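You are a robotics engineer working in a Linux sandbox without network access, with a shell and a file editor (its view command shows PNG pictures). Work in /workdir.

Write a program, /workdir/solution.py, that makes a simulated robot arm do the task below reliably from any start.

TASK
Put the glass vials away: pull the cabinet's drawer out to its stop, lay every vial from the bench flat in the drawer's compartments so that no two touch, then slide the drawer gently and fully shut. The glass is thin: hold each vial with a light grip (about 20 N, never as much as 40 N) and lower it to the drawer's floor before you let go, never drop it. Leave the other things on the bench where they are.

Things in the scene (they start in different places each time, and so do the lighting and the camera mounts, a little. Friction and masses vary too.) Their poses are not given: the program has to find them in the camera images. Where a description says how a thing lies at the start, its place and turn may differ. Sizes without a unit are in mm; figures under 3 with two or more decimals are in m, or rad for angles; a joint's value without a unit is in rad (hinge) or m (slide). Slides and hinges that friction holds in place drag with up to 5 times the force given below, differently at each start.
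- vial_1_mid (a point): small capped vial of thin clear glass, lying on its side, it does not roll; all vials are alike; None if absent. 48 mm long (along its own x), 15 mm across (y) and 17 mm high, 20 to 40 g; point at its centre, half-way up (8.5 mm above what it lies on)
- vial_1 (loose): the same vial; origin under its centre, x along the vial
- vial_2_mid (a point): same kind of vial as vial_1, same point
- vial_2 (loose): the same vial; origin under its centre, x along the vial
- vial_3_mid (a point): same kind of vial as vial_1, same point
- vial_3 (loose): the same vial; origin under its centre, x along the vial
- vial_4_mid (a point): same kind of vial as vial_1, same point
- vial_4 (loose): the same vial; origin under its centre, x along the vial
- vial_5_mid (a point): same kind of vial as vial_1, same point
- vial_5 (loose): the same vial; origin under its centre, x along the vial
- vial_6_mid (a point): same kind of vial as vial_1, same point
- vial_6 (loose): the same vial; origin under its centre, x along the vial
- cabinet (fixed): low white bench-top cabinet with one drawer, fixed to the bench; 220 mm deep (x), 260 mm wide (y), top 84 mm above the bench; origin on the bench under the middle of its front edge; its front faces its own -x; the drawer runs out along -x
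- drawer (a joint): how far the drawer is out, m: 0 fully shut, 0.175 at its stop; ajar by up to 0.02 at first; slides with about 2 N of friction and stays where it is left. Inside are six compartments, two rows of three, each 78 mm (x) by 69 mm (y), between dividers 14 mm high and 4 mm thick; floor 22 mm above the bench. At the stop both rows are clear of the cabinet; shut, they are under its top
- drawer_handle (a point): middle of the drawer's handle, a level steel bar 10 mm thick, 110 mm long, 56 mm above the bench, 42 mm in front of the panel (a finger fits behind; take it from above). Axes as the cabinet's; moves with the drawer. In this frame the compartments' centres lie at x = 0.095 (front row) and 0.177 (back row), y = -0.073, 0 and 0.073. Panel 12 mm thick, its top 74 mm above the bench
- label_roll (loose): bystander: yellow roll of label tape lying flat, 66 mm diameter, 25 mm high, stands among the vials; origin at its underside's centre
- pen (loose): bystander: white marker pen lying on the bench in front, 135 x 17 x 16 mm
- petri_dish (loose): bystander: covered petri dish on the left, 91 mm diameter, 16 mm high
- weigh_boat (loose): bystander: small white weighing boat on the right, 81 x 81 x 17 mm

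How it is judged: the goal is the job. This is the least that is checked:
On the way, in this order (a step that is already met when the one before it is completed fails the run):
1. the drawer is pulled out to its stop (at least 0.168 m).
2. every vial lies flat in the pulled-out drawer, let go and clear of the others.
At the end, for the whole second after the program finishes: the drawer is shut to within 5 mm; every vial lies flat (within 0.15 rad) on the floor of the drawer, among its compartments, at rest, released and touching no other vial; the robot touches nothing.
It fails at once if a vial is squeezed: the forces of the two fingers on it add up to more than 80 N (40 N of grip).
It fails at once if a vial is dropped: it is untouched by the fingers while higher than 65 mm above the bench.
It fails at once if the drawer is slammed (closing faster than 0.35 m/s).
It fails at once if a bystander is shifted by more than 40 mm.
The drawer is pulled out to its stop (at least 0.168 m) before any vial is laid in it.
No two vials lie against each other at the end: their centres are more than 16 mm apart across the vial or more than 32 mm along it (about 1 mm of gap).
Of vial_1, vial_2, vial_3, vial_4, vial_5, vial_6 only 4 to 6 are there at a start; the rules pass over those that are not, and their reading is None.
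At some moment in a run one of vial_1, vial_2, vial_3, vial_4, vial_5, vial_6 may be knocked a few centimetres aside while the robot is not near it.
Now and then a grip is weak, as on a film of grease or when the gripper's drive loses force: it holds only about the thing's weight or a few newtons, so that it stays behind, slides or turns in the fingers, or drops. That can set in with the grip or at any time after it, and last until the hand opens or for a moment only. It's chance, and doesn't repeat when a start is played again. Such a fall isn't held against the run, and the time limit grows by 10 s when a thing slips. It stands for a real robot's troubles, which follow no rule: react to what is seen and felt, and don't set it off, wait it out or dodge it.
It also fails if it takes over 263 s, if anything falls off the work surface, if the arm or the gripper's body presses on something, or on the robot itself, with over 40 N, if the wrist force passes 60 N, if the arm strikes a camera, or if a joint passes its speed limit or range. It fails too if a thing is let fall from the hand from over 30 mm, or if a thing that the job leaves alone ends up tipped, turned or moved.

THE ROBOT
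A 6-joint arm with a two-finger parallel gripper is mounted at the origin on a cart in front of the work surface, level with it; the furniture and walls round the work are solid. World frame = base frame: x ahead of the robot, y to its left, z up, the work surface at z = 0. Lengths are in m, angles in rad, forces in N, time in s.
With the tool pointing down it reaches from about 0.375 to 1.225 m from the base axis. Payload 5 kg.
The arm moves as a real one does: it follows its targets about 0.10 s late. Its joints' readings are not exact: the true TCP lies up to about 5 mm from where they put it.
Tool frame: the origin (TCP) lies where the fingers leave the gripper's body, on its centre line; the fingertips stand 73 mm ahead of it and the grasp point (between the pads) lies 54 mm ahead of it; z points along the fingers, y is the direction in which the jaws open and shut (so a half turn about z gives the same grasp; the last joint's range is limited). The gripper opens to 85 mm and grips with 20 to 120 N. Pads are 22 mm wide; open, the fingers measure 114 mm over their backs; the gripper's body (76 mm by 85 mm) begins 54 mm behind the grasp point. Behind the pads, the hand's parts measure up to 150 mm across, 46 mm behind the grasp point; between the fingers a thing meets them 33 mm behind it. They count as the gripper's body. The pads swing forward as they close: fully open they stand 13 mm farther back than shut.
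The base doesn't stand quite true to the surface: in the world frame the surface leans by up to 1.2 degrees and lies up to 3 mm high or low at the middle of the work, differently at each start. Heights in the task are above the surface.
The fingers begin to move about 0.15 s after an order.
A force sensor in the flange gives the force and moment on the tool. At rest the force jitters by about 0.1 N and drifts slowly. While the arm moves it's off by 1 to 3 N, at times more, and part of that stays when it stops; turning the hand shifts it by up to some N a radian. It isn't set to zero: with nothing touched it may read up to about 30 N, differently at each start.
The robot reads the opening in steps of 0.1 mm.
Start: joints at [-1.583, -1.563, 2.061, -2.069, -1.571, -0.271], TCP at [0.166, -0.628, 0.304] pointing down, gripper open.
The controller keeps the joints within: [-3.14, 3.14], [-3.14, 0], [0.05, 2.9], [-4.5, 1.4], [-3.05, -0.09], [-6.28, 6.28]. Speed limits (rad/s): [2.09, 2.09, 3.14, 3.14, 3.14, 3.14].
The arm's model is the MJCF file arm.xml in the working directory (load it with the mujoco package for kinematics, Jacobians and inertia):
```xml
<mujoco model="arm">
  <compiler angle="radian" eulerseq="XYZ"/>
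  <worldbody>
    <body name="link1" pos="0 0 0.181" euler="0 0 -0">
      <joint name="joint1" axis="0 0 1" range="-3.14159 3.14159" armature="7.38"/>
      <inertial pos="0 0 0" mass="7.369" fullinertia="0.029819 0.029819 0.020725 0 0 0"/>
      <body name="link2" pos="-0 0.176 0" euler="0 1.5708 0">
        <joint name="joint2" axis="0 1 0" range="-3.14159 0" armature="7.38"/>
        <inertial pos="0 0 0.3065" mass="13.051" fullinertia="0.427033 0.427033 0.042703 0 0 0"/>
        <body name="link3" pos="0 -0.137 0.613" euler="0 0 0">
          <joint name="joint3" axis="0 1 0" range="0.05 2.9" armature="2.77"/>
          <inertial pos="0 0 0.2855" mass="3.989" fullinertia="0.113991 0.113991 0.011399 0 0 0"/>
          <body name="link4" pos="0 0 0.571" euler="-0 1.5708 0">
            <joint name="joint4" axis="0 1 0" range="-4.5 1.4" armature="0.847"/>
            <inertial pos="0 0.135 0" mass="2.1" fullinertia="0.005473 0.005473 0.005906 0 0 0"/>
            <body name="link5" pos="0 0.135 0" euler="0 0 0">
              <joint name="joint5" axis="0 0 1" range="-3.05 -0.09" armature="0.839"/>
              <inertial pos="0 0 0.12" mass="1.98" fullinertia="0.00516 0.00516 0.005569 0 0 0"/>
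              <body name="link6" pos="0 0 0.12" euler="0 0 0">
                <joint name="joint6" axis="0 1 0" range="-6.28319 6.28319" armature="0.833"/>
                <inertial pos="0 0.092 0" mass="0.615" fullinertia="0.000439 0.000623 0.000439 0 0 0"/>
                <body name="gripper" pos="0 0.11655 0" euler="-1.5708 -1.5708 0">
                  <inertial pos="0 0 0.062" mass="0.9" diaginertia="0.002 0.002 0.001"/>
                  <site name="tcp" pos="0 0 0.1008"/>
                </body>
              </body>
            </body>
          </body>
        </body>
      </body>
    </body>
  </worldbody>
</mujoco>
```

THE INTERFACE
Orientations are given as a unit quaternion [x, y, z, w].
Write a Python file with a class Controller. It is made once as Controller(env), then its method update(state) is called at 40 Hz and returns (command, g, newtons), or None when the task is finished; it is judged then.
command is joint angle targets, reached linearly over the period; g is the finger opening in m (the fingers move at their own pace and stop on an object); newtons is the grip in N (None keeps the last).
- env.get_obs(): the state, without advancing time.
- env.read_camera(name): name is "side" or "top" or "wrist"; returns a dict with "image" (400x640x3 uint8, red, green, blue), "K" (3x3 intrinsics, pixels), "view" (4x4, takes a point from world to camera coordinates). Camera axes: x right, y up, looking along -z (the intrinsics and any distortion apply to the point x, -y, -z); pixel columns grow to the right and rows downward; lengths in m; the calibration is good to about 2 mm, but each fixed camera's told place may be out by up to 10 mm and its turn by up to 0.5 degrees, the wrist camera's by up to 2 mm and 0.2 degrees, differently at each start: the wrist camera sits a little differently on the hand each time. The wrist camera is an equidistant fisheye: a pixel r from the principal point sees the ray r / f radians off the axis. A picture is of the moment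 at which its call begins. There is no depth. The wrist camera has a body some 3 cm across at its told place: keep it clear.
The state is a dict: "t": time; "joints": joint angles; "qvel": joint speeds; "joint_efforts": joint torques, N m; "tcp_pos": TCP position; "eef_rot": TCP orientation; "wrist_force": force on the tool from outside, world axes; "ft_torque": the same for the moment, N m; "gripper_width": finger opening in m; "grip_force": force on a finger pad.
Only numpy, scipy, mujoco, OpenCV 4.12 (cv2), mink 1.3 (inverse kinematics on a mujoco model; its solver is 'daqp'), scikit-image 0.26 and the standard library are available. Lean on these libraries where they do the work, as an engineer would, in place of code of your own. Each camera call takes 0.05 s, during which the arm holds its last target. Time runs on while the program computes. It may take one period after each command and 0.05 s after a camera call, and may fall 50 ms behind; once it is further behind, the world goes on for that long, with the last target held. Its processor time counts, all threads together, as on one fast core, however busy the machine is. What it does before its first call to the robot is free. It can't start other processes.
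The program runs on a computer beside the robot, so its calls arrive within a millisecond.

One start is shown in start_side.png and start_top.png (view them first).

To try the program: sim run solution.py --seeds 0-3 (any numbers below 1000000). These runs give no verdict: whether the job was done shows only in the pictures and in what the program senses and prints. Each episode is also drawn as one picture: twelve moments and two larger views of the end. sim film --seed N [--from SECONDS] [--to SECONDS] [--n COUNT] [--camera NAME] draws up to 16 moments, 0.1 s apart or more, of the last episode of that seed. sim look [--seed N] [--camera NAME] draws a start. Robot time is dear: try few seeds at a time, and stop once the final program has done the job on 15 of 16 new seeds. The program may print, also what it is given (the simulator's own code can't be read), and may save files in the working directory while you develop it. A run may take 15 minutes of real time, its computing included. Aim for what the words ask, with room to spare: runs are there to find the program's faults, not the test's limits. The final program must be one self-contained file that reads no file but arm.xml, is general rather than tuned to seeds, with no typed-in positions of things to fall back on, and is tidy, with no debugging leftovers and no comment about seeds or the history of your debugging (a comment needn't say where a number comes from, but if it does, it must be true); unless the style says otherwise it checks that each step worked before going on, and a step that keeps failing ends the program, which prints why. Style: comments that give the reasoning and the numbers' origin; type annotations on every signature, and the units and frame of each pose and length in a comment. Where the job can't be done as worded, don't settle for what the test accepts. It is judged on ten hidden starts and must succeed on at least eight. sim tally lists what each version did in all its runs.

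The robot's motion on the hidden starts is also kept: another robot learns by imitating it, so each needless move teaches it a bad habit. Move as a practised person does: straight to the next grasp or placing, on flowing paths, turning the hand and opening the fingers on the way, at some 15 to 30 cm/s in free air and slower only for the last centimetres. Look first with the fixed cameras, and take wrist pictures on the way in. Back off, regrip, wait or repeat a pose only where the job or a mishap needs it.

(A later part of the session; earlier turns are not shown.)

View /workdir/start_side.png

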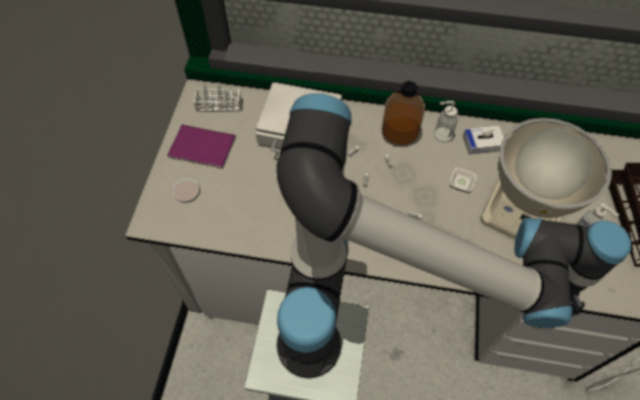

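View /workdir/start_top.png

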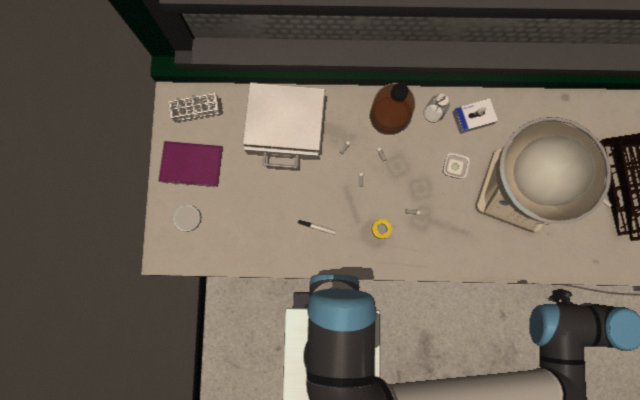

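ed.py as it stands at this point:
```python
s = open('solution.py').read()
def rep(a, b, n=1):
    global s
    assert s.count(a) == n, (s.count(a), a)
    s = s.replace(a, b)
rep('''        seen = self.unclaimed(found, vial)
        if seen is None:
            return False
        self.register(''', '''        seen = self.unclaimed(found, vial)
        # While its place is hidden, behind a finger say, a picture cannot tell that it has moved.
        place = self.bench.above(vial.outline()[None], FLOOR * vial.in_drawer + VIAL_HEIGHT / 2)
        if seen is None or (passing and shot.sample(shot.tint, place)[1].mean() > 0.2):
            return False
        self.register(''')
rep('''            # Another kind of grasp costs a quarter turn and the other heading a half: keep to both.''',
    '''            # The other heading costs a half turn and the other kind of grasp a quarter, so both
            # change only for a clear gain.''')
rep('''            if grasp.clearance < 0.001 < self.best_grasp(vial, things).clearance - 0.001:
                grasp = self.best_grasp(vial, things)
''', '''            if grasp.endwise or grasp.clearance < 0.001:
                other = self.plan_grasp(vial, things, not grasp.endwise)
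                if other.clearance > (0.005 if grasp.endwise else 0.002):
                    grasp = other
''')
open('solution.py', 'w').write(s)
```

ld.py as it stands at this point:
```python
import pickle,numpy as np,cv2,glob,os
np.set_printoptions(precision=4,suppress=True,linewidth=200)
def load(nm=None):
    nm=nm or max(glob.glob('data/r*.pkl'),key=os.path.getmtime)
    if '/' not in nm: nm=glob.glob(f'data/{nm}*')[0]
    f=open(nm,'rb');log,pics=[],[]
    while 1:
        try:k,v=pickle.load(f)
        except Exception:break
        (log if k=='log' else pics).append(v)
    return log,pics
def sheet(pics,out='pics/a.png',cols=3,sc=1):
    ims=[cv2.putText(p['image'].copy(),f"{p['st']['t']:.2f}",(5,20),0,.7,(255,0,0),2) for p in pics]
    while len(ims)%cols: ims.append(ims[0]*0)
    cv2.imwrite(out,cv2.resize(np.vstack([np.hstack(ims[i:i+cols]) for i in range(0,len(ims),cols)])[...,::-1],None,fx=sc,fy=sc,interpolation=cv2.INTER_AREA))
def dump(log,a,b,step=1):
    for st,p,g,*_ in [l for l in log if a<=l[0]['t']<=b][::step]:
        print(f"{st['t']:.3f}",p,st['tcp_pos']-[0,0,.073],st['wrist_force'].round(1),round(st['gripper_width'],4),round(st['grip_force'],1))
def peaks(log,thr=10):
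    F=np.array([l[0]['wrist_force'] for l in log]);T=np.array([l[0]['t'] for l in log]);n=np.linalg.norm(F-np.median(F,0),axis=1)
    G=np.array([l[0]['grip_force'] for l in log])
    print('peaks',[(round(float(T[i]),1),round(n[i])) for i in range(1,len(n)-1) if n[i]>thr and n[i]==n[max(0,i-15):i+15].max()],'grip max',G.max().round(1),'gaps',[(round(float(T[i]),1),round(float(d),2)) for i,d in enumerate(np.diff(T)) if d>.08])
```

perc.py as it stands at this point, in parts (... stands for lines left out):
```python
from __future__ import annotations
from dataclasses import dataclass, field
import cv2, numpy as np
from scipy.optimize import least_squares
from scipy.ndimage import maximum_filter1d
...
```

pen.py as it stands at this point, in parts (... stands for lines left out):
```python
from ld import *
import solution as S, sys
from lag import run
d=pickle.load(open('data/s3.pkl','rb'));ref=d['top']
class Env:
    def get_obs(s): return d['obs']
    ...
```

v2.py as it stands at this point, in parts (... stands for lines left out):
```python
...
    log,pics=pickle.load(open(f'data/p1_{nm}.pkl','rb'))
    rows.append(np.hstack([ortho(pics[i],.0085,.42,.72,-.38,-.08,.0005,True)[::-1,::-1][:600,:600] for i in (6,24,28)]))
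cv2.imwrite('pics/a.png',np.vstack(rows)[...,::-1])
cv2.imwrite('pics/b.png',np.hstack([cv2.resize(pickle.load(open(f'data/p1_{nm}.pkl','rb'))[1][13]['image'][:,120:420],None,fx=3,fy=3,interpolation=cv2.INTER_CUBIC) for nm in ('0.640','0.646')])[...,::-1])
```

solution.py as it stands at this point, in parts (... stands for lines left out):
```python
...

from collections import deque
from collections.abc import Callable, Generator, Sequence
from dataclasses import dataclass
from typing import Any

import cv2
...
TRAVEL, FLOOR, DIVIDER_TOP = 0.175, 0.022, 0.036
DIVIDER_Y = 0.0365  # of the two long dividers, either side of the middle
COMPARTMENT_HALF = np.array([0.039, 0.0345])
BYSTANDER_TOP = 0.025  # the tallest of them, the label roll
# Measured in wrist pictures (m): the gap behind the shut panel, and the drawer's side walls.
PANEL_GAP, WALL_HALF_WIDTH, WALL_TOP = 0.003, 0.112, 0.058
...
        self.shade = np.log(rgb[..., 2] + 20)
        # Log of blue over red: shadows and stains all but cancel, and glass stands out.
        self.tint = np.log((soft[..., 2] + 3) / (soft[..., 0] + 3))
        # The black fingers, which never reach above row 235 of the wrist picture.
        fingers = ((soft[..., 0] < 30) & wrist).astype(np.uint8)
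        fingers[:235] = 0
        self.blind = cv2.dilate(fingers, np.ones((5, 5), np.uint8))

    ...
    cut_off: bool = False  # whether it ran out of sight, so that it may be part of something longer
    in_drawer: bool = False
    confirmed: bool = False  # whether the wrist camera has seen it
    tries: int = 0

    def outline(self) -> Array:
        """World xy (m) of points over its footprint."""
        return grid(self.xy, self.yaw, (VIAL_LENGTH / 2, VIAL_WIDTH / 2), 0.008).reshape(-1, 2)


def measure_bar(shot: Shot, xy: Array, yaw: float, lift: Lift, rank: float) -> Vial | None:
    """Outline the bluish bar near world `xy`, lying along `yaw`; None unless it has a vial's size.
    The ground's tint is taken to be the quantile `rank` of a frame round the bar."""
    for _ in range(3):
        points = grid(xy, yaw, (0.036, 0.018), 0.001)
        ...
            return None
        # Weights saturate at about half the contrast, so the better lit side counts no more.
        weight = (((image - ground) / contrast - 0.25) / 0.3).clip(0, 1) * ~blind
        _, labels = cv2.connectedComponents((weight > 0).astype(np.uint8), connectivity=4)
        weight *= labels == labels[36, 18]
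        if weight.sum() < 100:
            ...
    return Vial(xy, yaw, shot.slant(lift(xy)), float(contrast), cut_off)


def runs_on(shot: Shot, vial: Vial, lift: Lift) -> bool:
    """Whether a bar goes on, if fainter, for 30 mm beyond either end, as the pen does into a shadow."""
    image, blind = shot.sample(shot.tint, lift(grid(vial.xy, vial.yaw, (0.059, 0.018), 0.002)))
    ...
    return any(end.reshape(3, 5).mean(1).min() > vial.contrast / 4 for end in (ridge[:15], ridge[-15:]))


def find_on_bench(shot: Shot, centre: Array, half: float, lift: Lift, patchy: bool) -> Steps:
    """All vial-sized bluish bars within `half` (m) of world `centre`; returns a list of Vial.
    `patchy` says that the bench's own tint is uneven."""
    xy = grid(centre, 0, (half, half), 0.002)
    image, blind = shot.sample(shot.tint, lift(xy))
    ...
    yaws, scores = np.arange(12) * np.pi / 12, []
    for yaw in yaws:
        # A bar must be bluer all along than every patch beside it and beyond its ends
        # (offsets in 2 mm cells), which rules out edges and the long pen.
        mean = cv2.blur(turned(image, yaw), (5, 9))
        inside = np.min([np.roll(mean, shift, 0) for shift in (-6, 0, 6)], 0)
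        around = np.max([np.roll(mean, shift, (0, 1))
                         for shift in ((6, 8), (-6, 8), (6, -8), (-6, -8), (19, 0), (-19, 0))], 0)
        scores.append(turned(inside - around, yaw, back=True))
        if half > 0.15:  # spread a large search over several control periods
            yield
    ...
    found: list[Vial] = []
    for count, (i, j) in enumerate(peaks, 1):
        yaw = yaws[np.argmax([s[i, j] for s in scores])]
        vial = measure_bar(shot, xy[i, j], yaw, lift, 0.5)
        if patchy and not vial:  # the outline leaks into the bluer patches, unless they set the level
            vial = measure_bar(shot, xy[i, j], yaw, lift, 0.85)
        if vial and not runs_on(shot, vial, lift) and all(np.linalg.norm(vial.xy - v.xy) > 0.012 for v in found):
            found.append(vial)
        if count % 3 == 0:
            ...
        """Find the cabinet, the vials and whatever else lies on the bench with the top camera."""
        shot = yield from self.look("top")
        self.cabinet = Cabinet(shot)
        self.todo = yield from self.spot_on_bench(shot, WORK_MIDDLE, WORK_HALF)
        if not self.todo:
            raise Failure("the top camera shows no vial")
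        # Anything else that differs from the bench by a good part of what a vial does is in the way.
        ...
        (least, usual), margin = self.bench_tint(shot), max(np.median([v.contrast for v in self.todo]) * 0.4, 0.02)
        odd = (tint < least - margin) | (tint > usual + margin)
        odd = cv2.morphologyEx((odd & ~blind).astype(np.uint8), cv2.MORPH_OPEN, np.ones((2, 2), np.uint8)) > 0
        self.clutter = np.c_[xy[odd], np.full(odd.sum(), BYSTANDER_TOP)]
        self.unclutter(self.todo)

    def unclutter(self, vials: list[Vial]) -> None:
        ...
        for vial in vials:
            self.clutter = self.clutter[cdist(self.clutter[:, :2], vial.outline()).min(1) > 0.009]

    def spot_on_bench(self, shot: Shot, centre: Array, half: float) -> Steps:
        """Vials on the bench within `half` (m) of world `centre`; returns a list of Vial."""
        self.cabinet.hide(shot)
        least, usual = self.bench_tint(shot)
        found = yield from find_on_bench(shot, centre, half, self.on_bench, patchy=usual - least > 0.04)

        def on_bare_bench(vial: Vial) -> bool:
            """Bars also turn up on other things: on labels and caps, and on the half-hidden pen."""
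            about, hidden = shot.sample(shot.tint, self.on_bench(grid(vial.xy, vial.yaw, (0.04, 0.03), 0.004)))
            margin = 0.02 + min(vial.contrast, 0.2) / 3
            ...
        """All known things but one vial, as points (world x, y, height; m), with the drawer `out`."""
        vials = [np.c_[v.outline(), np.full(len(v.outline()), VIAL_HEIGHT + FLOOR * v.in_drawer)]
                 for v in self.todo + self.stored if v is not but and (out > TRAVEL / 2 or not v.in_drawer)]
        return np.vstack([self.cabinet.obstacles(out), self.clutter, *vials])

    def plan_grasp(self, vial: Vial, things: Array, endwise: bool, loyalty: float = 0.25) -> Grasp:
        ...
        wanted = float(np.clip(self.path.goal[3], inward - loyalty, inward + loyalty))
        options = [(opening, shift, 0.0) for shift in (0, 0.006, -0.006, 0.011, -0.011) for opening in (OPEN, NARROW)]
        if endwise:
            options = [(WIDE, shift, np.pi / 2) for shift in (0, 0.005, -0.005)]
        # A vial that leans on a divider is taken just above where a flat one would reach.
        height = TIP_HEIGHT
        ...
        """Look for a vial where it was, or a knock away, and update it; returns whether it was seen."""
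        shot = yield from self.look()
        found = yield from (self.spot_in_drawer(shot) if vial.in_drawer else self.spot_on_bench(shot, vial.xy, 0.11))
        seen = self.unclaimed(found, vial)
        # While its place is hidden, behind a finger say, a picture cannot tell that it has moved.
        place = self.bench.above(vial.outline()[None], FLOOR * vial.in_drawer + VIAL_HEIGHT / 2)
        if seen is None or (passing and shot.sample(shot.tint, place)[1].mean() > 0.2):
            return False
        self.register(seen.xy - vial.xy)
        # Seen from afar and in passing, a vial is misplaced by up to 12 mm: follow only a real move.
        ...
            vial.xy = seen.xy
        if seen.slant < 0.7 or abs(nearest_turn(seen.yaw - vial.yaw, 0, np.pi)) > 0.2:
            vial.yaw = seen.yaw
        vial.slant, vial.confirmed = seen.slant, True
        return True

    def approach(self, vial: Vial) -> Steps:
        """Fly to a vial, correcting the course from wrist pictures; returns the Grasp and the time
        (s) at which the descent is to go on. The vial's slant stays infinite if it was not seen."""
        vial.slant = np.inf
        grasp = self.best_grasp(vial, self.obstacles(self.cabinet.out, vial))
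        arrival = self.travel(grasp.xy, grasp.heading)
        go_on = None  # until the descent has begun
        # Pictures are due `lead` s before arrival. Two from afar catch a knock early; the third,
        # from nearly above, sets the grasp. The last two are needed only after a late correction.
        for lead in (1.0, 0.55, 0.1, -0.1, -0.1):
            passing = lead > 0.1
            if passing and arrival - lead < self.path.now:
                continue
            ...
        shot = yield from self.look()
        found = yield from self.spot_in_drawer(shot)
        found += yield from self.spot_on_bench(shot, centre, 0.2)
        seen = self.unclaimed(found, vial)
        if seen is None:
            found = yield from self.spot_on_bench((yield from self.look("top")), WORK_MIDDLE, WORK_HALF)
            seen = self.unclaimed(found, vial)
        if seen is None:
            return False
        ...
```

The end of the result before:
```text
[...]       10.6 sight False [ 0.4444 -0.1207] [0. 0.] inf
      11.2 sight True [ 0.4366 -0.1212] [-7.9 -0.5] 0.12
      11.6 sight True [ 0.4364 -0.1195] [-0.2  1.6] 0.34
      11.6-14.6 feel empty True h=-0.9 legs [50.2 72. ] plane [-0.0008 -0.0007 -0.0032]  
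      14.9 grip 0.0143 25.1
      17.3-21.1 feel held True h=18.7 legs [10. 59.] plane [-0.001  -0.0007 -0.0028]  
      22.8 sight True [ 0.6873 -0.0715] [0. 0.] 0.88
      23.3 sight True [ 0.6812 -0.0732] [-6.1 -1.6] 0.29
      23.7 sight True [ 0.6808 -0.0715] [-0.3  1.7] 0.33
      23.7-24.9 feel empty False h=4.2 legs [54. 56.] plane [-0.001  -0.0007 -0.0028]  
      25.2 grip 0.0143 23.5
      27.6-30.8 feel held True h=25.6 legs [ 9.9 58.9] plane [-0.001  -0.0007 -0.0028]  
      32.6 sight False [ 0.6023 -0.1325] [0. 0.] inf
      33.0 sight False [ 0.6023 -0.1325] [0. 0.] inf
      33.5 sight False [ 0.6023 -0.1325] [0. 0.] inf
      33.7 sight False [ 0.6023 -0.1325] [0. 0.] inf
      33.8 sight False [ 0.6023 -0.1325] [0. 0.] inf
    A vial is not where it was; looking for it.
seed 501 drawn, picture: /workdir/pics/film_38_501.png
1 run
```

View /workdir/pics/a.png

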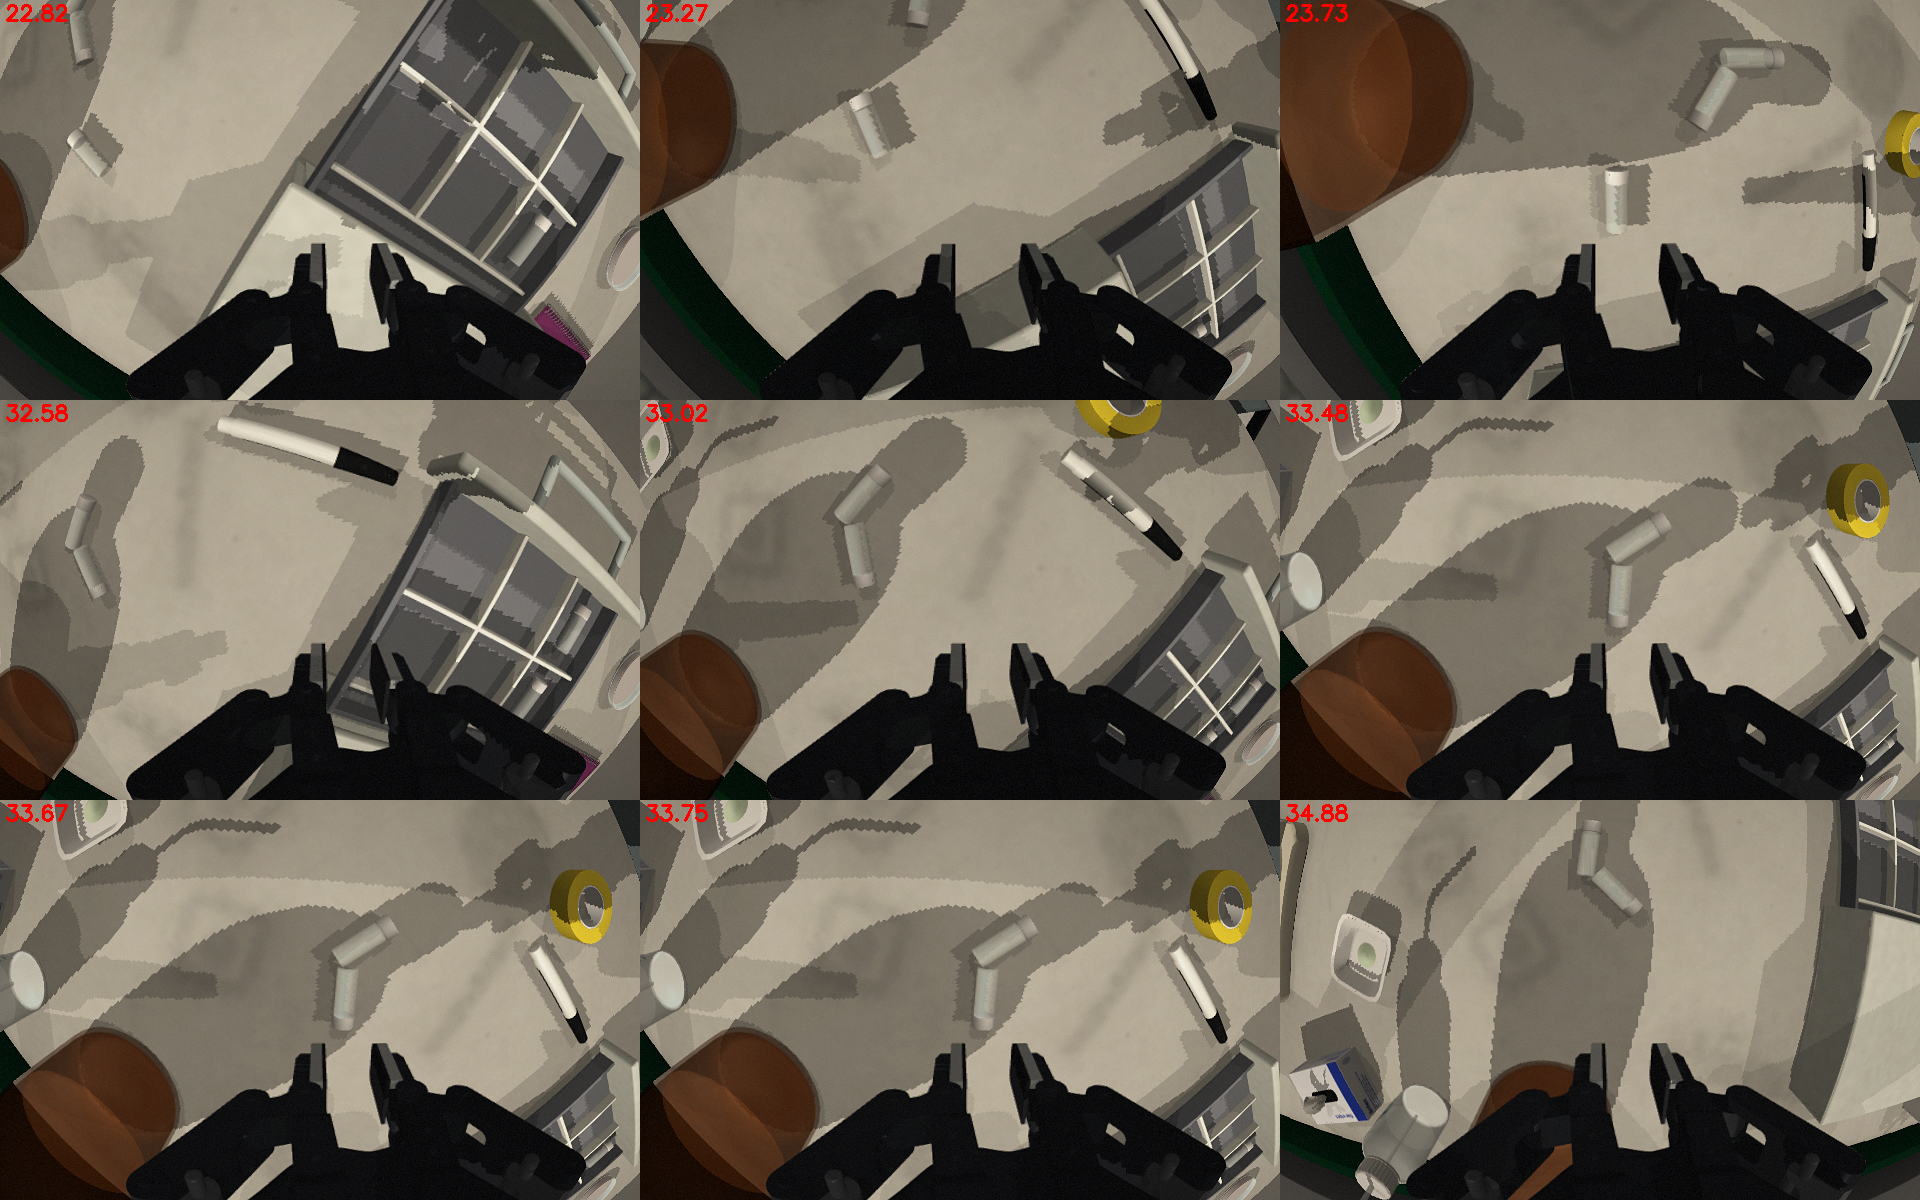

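```bash
cd /workdir && cp solution.py bak5.py && cat > ed.py <<'EOF'
s = open('solution.py').read()
def rep(a, b, n=1):
    global s
    assert s.count(a) == n, (s.count(a), a)
    s = s.replace(a, b)
rep("from dataclasses import dataclass\n", "from dataclasses import dataclass, field\n")
rep("BYSTANDER_TOP = 0.025", "PEN_LENGTH, PEN_WIDTH = 0.135, 0.017\nBYSTANDER_TOP = 0.025")
rep('''        # The black fingers, which never reach above row 235 of the wrist picture.
        fingers = ((soft[..., 0] < 30) & wrist).astype(np.uint8)
''', '''        self.black = (soft[..., 0] < 30).astype(np.uint8)  # darker than any shadow on the bench
        # The black fingers, which never reach above row 235 of the wrist picture.
        fingers = self.black * np.uint8(wrist)
''')
rep('''    tries: int = 0
''', '''    tries: int = 0
    # Points (world x, y, height; m) on whatever the last close picture showed right beside it.
    neighbours: Array = field(default_factory=lambda: np.empty((0, 3)))
''')
rep('''rank: float) -> Vial | None:''', '''rank: float, crowded: bool) -> Vial | None:''')
rep('''of a frame round the bar."""''', '''of a frame round the bar. If it is
    `crowded`, whatever lies more than 3 mm outside a vial's outline is cut off as another thing."""''')
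rep('''        _, labels = cv2.connectedComponents((weight > 0)''', '''        if crowded:
            weight[:9] = weight[-9:] = weight[:, :8] = weight[:, -8:] = 0
        _, labels = cv2.connectedComponents((weight > 0)''')
a = s.index('def runs_on('); b = s.index('def find_on_bench(')
s = s[:a] + '''def find_pen(shot: Shot, lift: Lift) -> Array:
    """World xy (m) of points over the pen, found by its black cap. By tint alone, a piece of it
    that is marked off by a shadow looks just like a vial."""
    xy = grid(WORK_MIDDLE, 0, (WORK_HALF, WORK_HALF), 0.002)
    count, labels, stats, _ = cv2.connectedComponentsWithStats(shot.sample(shot.black, lift(xy))[0])
    pens = [np.empty((0, 2))]
    for label in range(1, count):
        if not 50 < stats[label, cv2.CC_STAT_AREA] < 300:  # the cap measures some 40 x 13 mm
            continue
        cap = xy[labels == label]
        variance, axes = np.linalg.eigh(np.cov(cap.T))
        width, length = np.sqrt(12 * variance)
        if length < 2 * width:
            continue
        # The white barrel lies on the side where the middle is brighter than the bench beside it.
        poses = [(cap.mean(0) + (PEN_LENGTH - length) / 2 * way, float(np.arctan2(way[1], way[0])))
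                 for way in (axes[:, 1], -axes[:, 1])]
        strips = [shot.sample(shot.shade, lift(grid(*pose, (PEN_LENGTH / 2, 0.016), 0.004)))[0] for pose in poses]
        middle, yaw = poses[np.argmax([strip[:, 3:-3].mean() - strip[:, [0, -1]].mean() for strip in strips])]
        pens.append(grid(middle, yaw, (PEN_LENGTH / 2, PEN_WIDTH / 2), 0.004).reshape(-1, 2))
    return np.vstack(pens)


''' + s[b:]
rep('''patchy: bool) -> Steps:''', '''patchy: bool, crowded: bool) -> Steps:''')
rep('''is uneven."""''', '''is uneven; `crowded` lets a bar touch another thing."""''')
rep('''        # (offsets in 2 mm cells), which rules out edges and the long pen.''', '''        # (offsets in 2 mm cells), or all but one if crowded, which rules out mere edges.''')
rep('''        around = np.max([np.roll(mean, shift, (0, 1))
                         for shift in ((6, 8), (-6, 8), (6, -8), (-6, -8), (19, 0), (-19, 0))], 0)
''', '''        patches = [np.roll(mean, shift, (0, 1)) for shift in ((6, 8), (-6, 8), (6, -8), (-6, -8), (19, 0), (-19, 0))]
        around = np.sort(patches, 0)[-2] if crowded else np.max(patches, 0)
''')
rep("lift, 0.5)", "lift, 0.5, crowded)")
rep("lift, 0.85)", "lift, 0.85, crowded)")
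rep("if vial and not runs_on(shot, vial, lift) and all(np.linalg.norm(vial.xy - v.xy) > 0.012 for v in found):",
    "if vial and all(np.linalg.norm(vial.xy - other.xy) > 0.012 for other in found):")
rep('''        self.todo = yield from self.spot_on_bench(shot, WORK_MIDDLE, WORK_HALF)
''', '''        pen = find_pen(shot, self.on_bench)
        self.clutter = np.c_[pen, np.full(len(pen), BYSTANDER_TOP)]
        yield
        self.todo = yield from self.spot_on_bench(shot, WORK_MIDDLE, WORK_HALF)
''')
rep('''        self.clutter = np.c_[xy[odd], np.full(odd.sum(), BYSTANDER_TOP)]
''', '''        self.clutter = np.vstack([self.clutter, np.c_[xy[odd], np.full(odd.sum(), BYSTANDER_TOP)]])
''')
rep("centre: Array, half: float) -> Steps:\n        \"\"\"Vials on the bench", "centre: Array, half: float, crowded: bool = False) -> Steps:\n        \"\"\"Vials on the bench")
rep("self.on_bench, patchy=usual - least > 0.04)", "self.on_bench, usual - least > 0.04, crowded)")
rep("on labels and caps, and on the half-hidden pen", "on labels and rims, and on the pen")
rep('''        seen = self.unclaimed(found, vial)
        # While its place''', '''        seen = self.unclaimed(found, vial)
        if seen is None and not vial.in_drawer:  # a knock may have left it against something
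            seen = self.unclaimed((yield from self.spot_on_bench(shot, vial.xy, 0.11, crowded=True)), vial)
        # While its place''')
rep('''        vial.slant, vial.confirmed = seen.slant, True
        return True
''', '''        vial.slant, vial.confirmed = seen.slant, True
        vial.neighbours = np.empty((0, 3)) if passing or vial.in_drawer else self.glass_beside(shot, seen)
        return True

    def glass_beside(self, shot: Shot, vial: Vial) -> Array:
        """Points (world x, y, height; m) with a vial's tint where the fingers might come down round
        this one: another may have been knocked there since it was last seen."""
        xy = grid(vial.xy, vial.yaw, (0.05, 0.036), 0.002)
        tint, blind = shot.sample(shot.tint, self.on_bench(xy))
        glass = (tint > self.bench_tint(shot)[1] + vial.contrast / 2) & ~blind
        glass &= (np.abs(to_frame(xy, vial.xy, vial.yaw)) > [VIAL_LENGTH / 2 + 0.004, VIAL_WIDTH / 2 + 0.003]).any(2)
        glass = cv2.morphologyEx(glass.astype(np.uint8), cv2.MORPH_OPEN, np.ones((3, 3), np.uint8)) > 0
        return np.c_[xy[glass], np.full(glass.sum(), VIAL_HEIGHT)]
''')
rep('''        return np.vstack([self.cabinet.obstacles(out), self.clutter, *vials])''', '''        return np.vstack([self.cabinet.obstacles(out), self.clutter, *vials, *([but.neighbours] if but else [])])''')
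rep('''        seen = self.unclaimed(found, vial)
        if seen is None:
            found = yield from self.spot_on_bench((yield from self.look("top"))''', '''        seen = self.unclaimed(found, vial)
        if seen is None:
            seen = self.unclaimed((yield from self.spot_on_bench(shot, centre, 0.2, crowded=True)), vial)
        if seen is None:
            found = yield from self.spot_on_bench((yield from self.look("top"))''')
rep("for shift in (0, 0.005, -0.005)]", "for shift in (0, 0.005, -0.005, 0.008, -0.008)]")
open('solution.py', 'w').write(s)
EOF
python ed.py; cp looks3/* looks2/; cp looks/* looks2/; cat > pen.py <<'EOF'
from ld import *
import solution as S
d=pickle.load(open('data/s3.pkl','rb'));ref=d['top'];th=[];lift=lambda xy:S.Bench().above(xy,.0085)
for f in sorted(glob.glob('looks2/*.png')):
    im=cv2.imread(f)[...,::-1].copy();s=S.Shot(dict(ref,image=im),False);P=S.find_pen(s,lift).reshape(-1,35,5,2)
    near=[p for p in P if p[17,2,0]<.6 and abs(p[17,2,1])<.2]
    if len(near)!=1 or len(P)>1: print(f,[p[17,2].round(2) for p in P])
    big=cv2.resize(im,None,fx=2,fy=2)
    for p in P: cv2.polylines(big,[(s.project(lift(p[[0,0,-1,-1],[0,-1,-1,0]]))*2+.5).round().astype(np.int32)],True,(255,0,0),1)
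    th.append(big[400:520,520:720])
while len(th)%9: th.append(th[0]*0)
cv2.imwrite('pics/b.png',np.vstack([np.hstack(th[i:i+9]) for i in range(0,len(th),9)])[...,::-1])
EOF
python pen.py; python lay2.py 'looks2/*.png' | tail -1
```

View /workdir/pics/b.png

```text
looks2/100.png []
looks2/101.png []
looks2/102.png [array([0.97, 0.19])]
looks2/103.png []
looks2/104.png [array([ 0.89, -0.44]), array([0.97, 0.24])]
looks2/106.png [array([ 0.85, -0.4 ])]
looks2/107.png [array([ 0.41, -0.02]), array([ 0.81, -0.44])]
looks2/108.png [array([0.19, 0.07]), array([ 0.86, -0.45]), array([0.97, 0.24])]
looks2/109.png [array([0.16, 0.1 ]), array([ 0.78, -0.45])]
looks2/110.png [array([ 0.16, -0.16]), array([ 0.78, -0.44])]
looks2/111.png [array([0.25, 0.02]), array([0.39, 0.03]), array([ 0.81, -0.46])]
looks2/112.png [array([ 0.86, -0.43])]
looks2/113.png []
looks2/114.png []
looks2/115.png [array([ 0.8 , -0.45])]
looks2/116.png [array([ 0.92, -0.15])]
looks2/117.png [array([0.24, 0.07]), array([0.27, 0.05]), array([0.41, 0.03]), array([ 0.8 , -0.46])]
looks2/118.png [array([0.27, 0.07]), array([ 0.79, -0.43])]
looks2/119.png []
looks2/120.png []
looks2/121.png []
looks2/122.png []
looks2/123.png [array([ 0.29, -0.01]), array([0.43, 0.17]), array([ 0.87, -0.42]), array([ 0.97, -0.16])]
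looks2/124.png []
looks2/125.png [array([ 0.91, -0.28])]
looks2/126.png [array([0.28, 0.07]), array([ 0.83, -0.42])]
looks2/127.png []
looks2/128.png [array([0.44, 0.04]), array([ 0.84, -0.43])]
looks2/129.png [array([ 0.34, -0.06]), array([ 0.78, -0.44])]
looks2/130.png [array([0.29, 0.06]), array([0.43, 0.03]), array([ 0.84, -0.41])]
looks2/131.png [array([0.2 , 0.09]), array([0.45, 0.06]), array([ 0.81, -0.45])]
looks2/132.png [array([0.42, 0.11]), array([ 0.8 , -0.43])]
looks2/133.png []
looks2/134.png [array([0.25, 0.04]), array([ 0.26, -0.04])]
looks2/135.png []
looks2/136.png [array([0.26, 0.08]), array([ 0.79, -0.44])]
looks2/137.png [array([0.29, 0.05]), array([0.41, 0.06]), array([ 0.83, -0.44]), array([0.97, 0.25])]
looks2/138.png []
looks2/300.png []
looks2/301.png [array([0.43, 0.03]), array([ 0.89, -0.43])]
looks2/400.png [array([0.28, 0.03]), array([0.4 , 0.02])]
looks2/401.png []
looks2/402.png []
looks2/403.png [array([ 0.78, -0.43])]
looks2/404.png [array([ 0.81, -0.46])]
looks2/405.png [array([ 0.8 , -0.45])]
looks2/406.png [array([0.27, 0.07]), array([ 0.8 , -0.42])]
looks2/407.png []
looks2/408.png []
looks2/409.png [array([0.4 , 0.03]), array([ 0.86, -0.45])]
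looks2/410.png [array([0.27, 0.05]), array([ 0.8 , -0.43])]
looks2/411.png []
looks2/412.png [array([0.28, 0.05]), array([ 0.42, -0.02]), array([ 0.84, -0.44])]
looks2/413.png [array([ 0.82, -0.46])]
looks2/414.png []
looks2/415.png []
looks2/416.png []
looks2/417.png []
looks2/419.png []
looks2/420.png [array([ 0.28, -0.  ]), array([ 0.82, -0.44])]
looks2/421.png [array([0.25, 0.08]), array([0.42, 0.07]), array([ 0.79, -0.43])]
looks2/422.png [array([0.49, 0.1 ]), array([ 0.81, -0.42])]
looks2/423.png []
looks2/424.png [array([ 0.81, -0.43])]
looks2/425.png []
looks2/426.png []
looks2/427.png [array([ 0.41, -0.  ]), array([ 0.79, -0.45])]
looks2/428.png [array([ 0.89, -0.41])]
looks2/429.png [array([0.97, 0.26])]
looks2/430.png []
looks2/431.png [array([0.44, 0.07]), array([ 0.81, -0.44]), array([ 0.97, -0.11])]
looks2/432.png []
looks2/433.png []
looks2/434.png [array([ 0.88, -0.17])]
looks2/435.png [array([0.23, 0.06]), array([ 0.24, -0.03]), array([0.41, 0.05]), array([ 0.8 , -0.44])]
looks2/436.png []
looks2/438.png []
looks2/440.png [array([ 0.82, -0.45])]
looks2/441.png []
looks2/442.png [array([ 0.81, -0.43])]
looks2/443.png []
looks2/444.png [array([0.28, 0.06]), array([ 0.81, -0.43])]
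looks2/445.png []
looks2/446.png [array([ 0.43, -0.01]), array([ 0.8 , -0.44])]
looks2/447.png [array([0.26, 0.06]), array([0.47, 0.01]), array([ 0.79, -0.44])]
looks2/448.png [array([ 0.79, -0.45])]
looks2/449.png []
looks2/450.png []
looks2/451.png []
looks2/452.png []
looks2/453.png []
looks2/454.png []
looks2/455.png [array([0.22, 0.12]), array([ 0.27, -0.  ]), array([0.46, 0.01]), array([ 0.82, -0.43])]
looks2/457.png [array([0.26, 0.04]), array([ 0.26, -0.02]), array([ 0.84, -0.42])]
looks2/459.png [array([0.46, 0.11]), array([ 0.88, -0.4 ])]
looks2/461.png [array([0.28, 0.04]), array([ 0.28, -0.01]), array([0.41, 0.02])]
looks2/462.png [array([ 0.18, -0.05]), array([ 0.8 , -0.42])]
looks2/463.png []
looks2/464.png []
looks2/500.png [array([ 0.97, -0.45])]
looks2/501.png []
looks2/502.png [array([ 0.81, -0.44])]
looks2/503.png [array([ 0.2 , -0.16]), array([0.16, 0.09]), array([ 0.82, -0.44])]
{'100': 5, '101': 5, '102': 6, '103': 6, '104': 4, '105': 4, '106': 5, '107': 4, '108': 6, '109': 5, '110': 5, '111': 6, '112': 5, '113': 4, '114': 5, '115': 6, '116': 4, '117': 5, '118': 6, '119': 6, '120': 4, '121': 4, '122': 4, '123': 5, '124': 6, '125': 6, '126': 4, '127': 5, '128': 5, '129': 3, '130': 4, '131': 5, '132': 6, '133': 5, '134': 6, '135': 4, '136': 6, '137': 4, '138': 5, '139': 4, '300': 5, '301': 6, '302': 6, '303': 6, '400': 4, '401': 4, '402': 6, '403': 5, '404': 6, '405': 4, '406': 6, '407': 5, '408': 4, '409': 5, '410': 4, '411': 5, '412': 4, '413': 5, '414': 6, '415': 4, '416': 4, '417': 4, '418': 5, '419': 5, '420': 5, '421': 6, '422': 5, '423': 4, '424': 6, '425': 6, '426': 6, '427': 5, '428': 6, '429': 6, '430': 4, '431': 4, '432': 6, '433': 4, '434': 5, '435': 6, '436': 4, '437': 4, '438': 6, '439': 6, '440': 5, '441': 4, '442': 5, '443': 5, '444': 5, '445': 5, '446': 5, '447': 4, '448': 4, '449': 4, '450': 5, '451': 6, '452': 5, '453': 5, '454': 5, '455': 6, '456': 4, '457': 6, '458': 4, '459': 4, '460': 6, '461': 4, '462': 6, '463': 4, '464':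 4, '465': 4, '500': 6, '501': 6, '502': 5, '503': 7}
```

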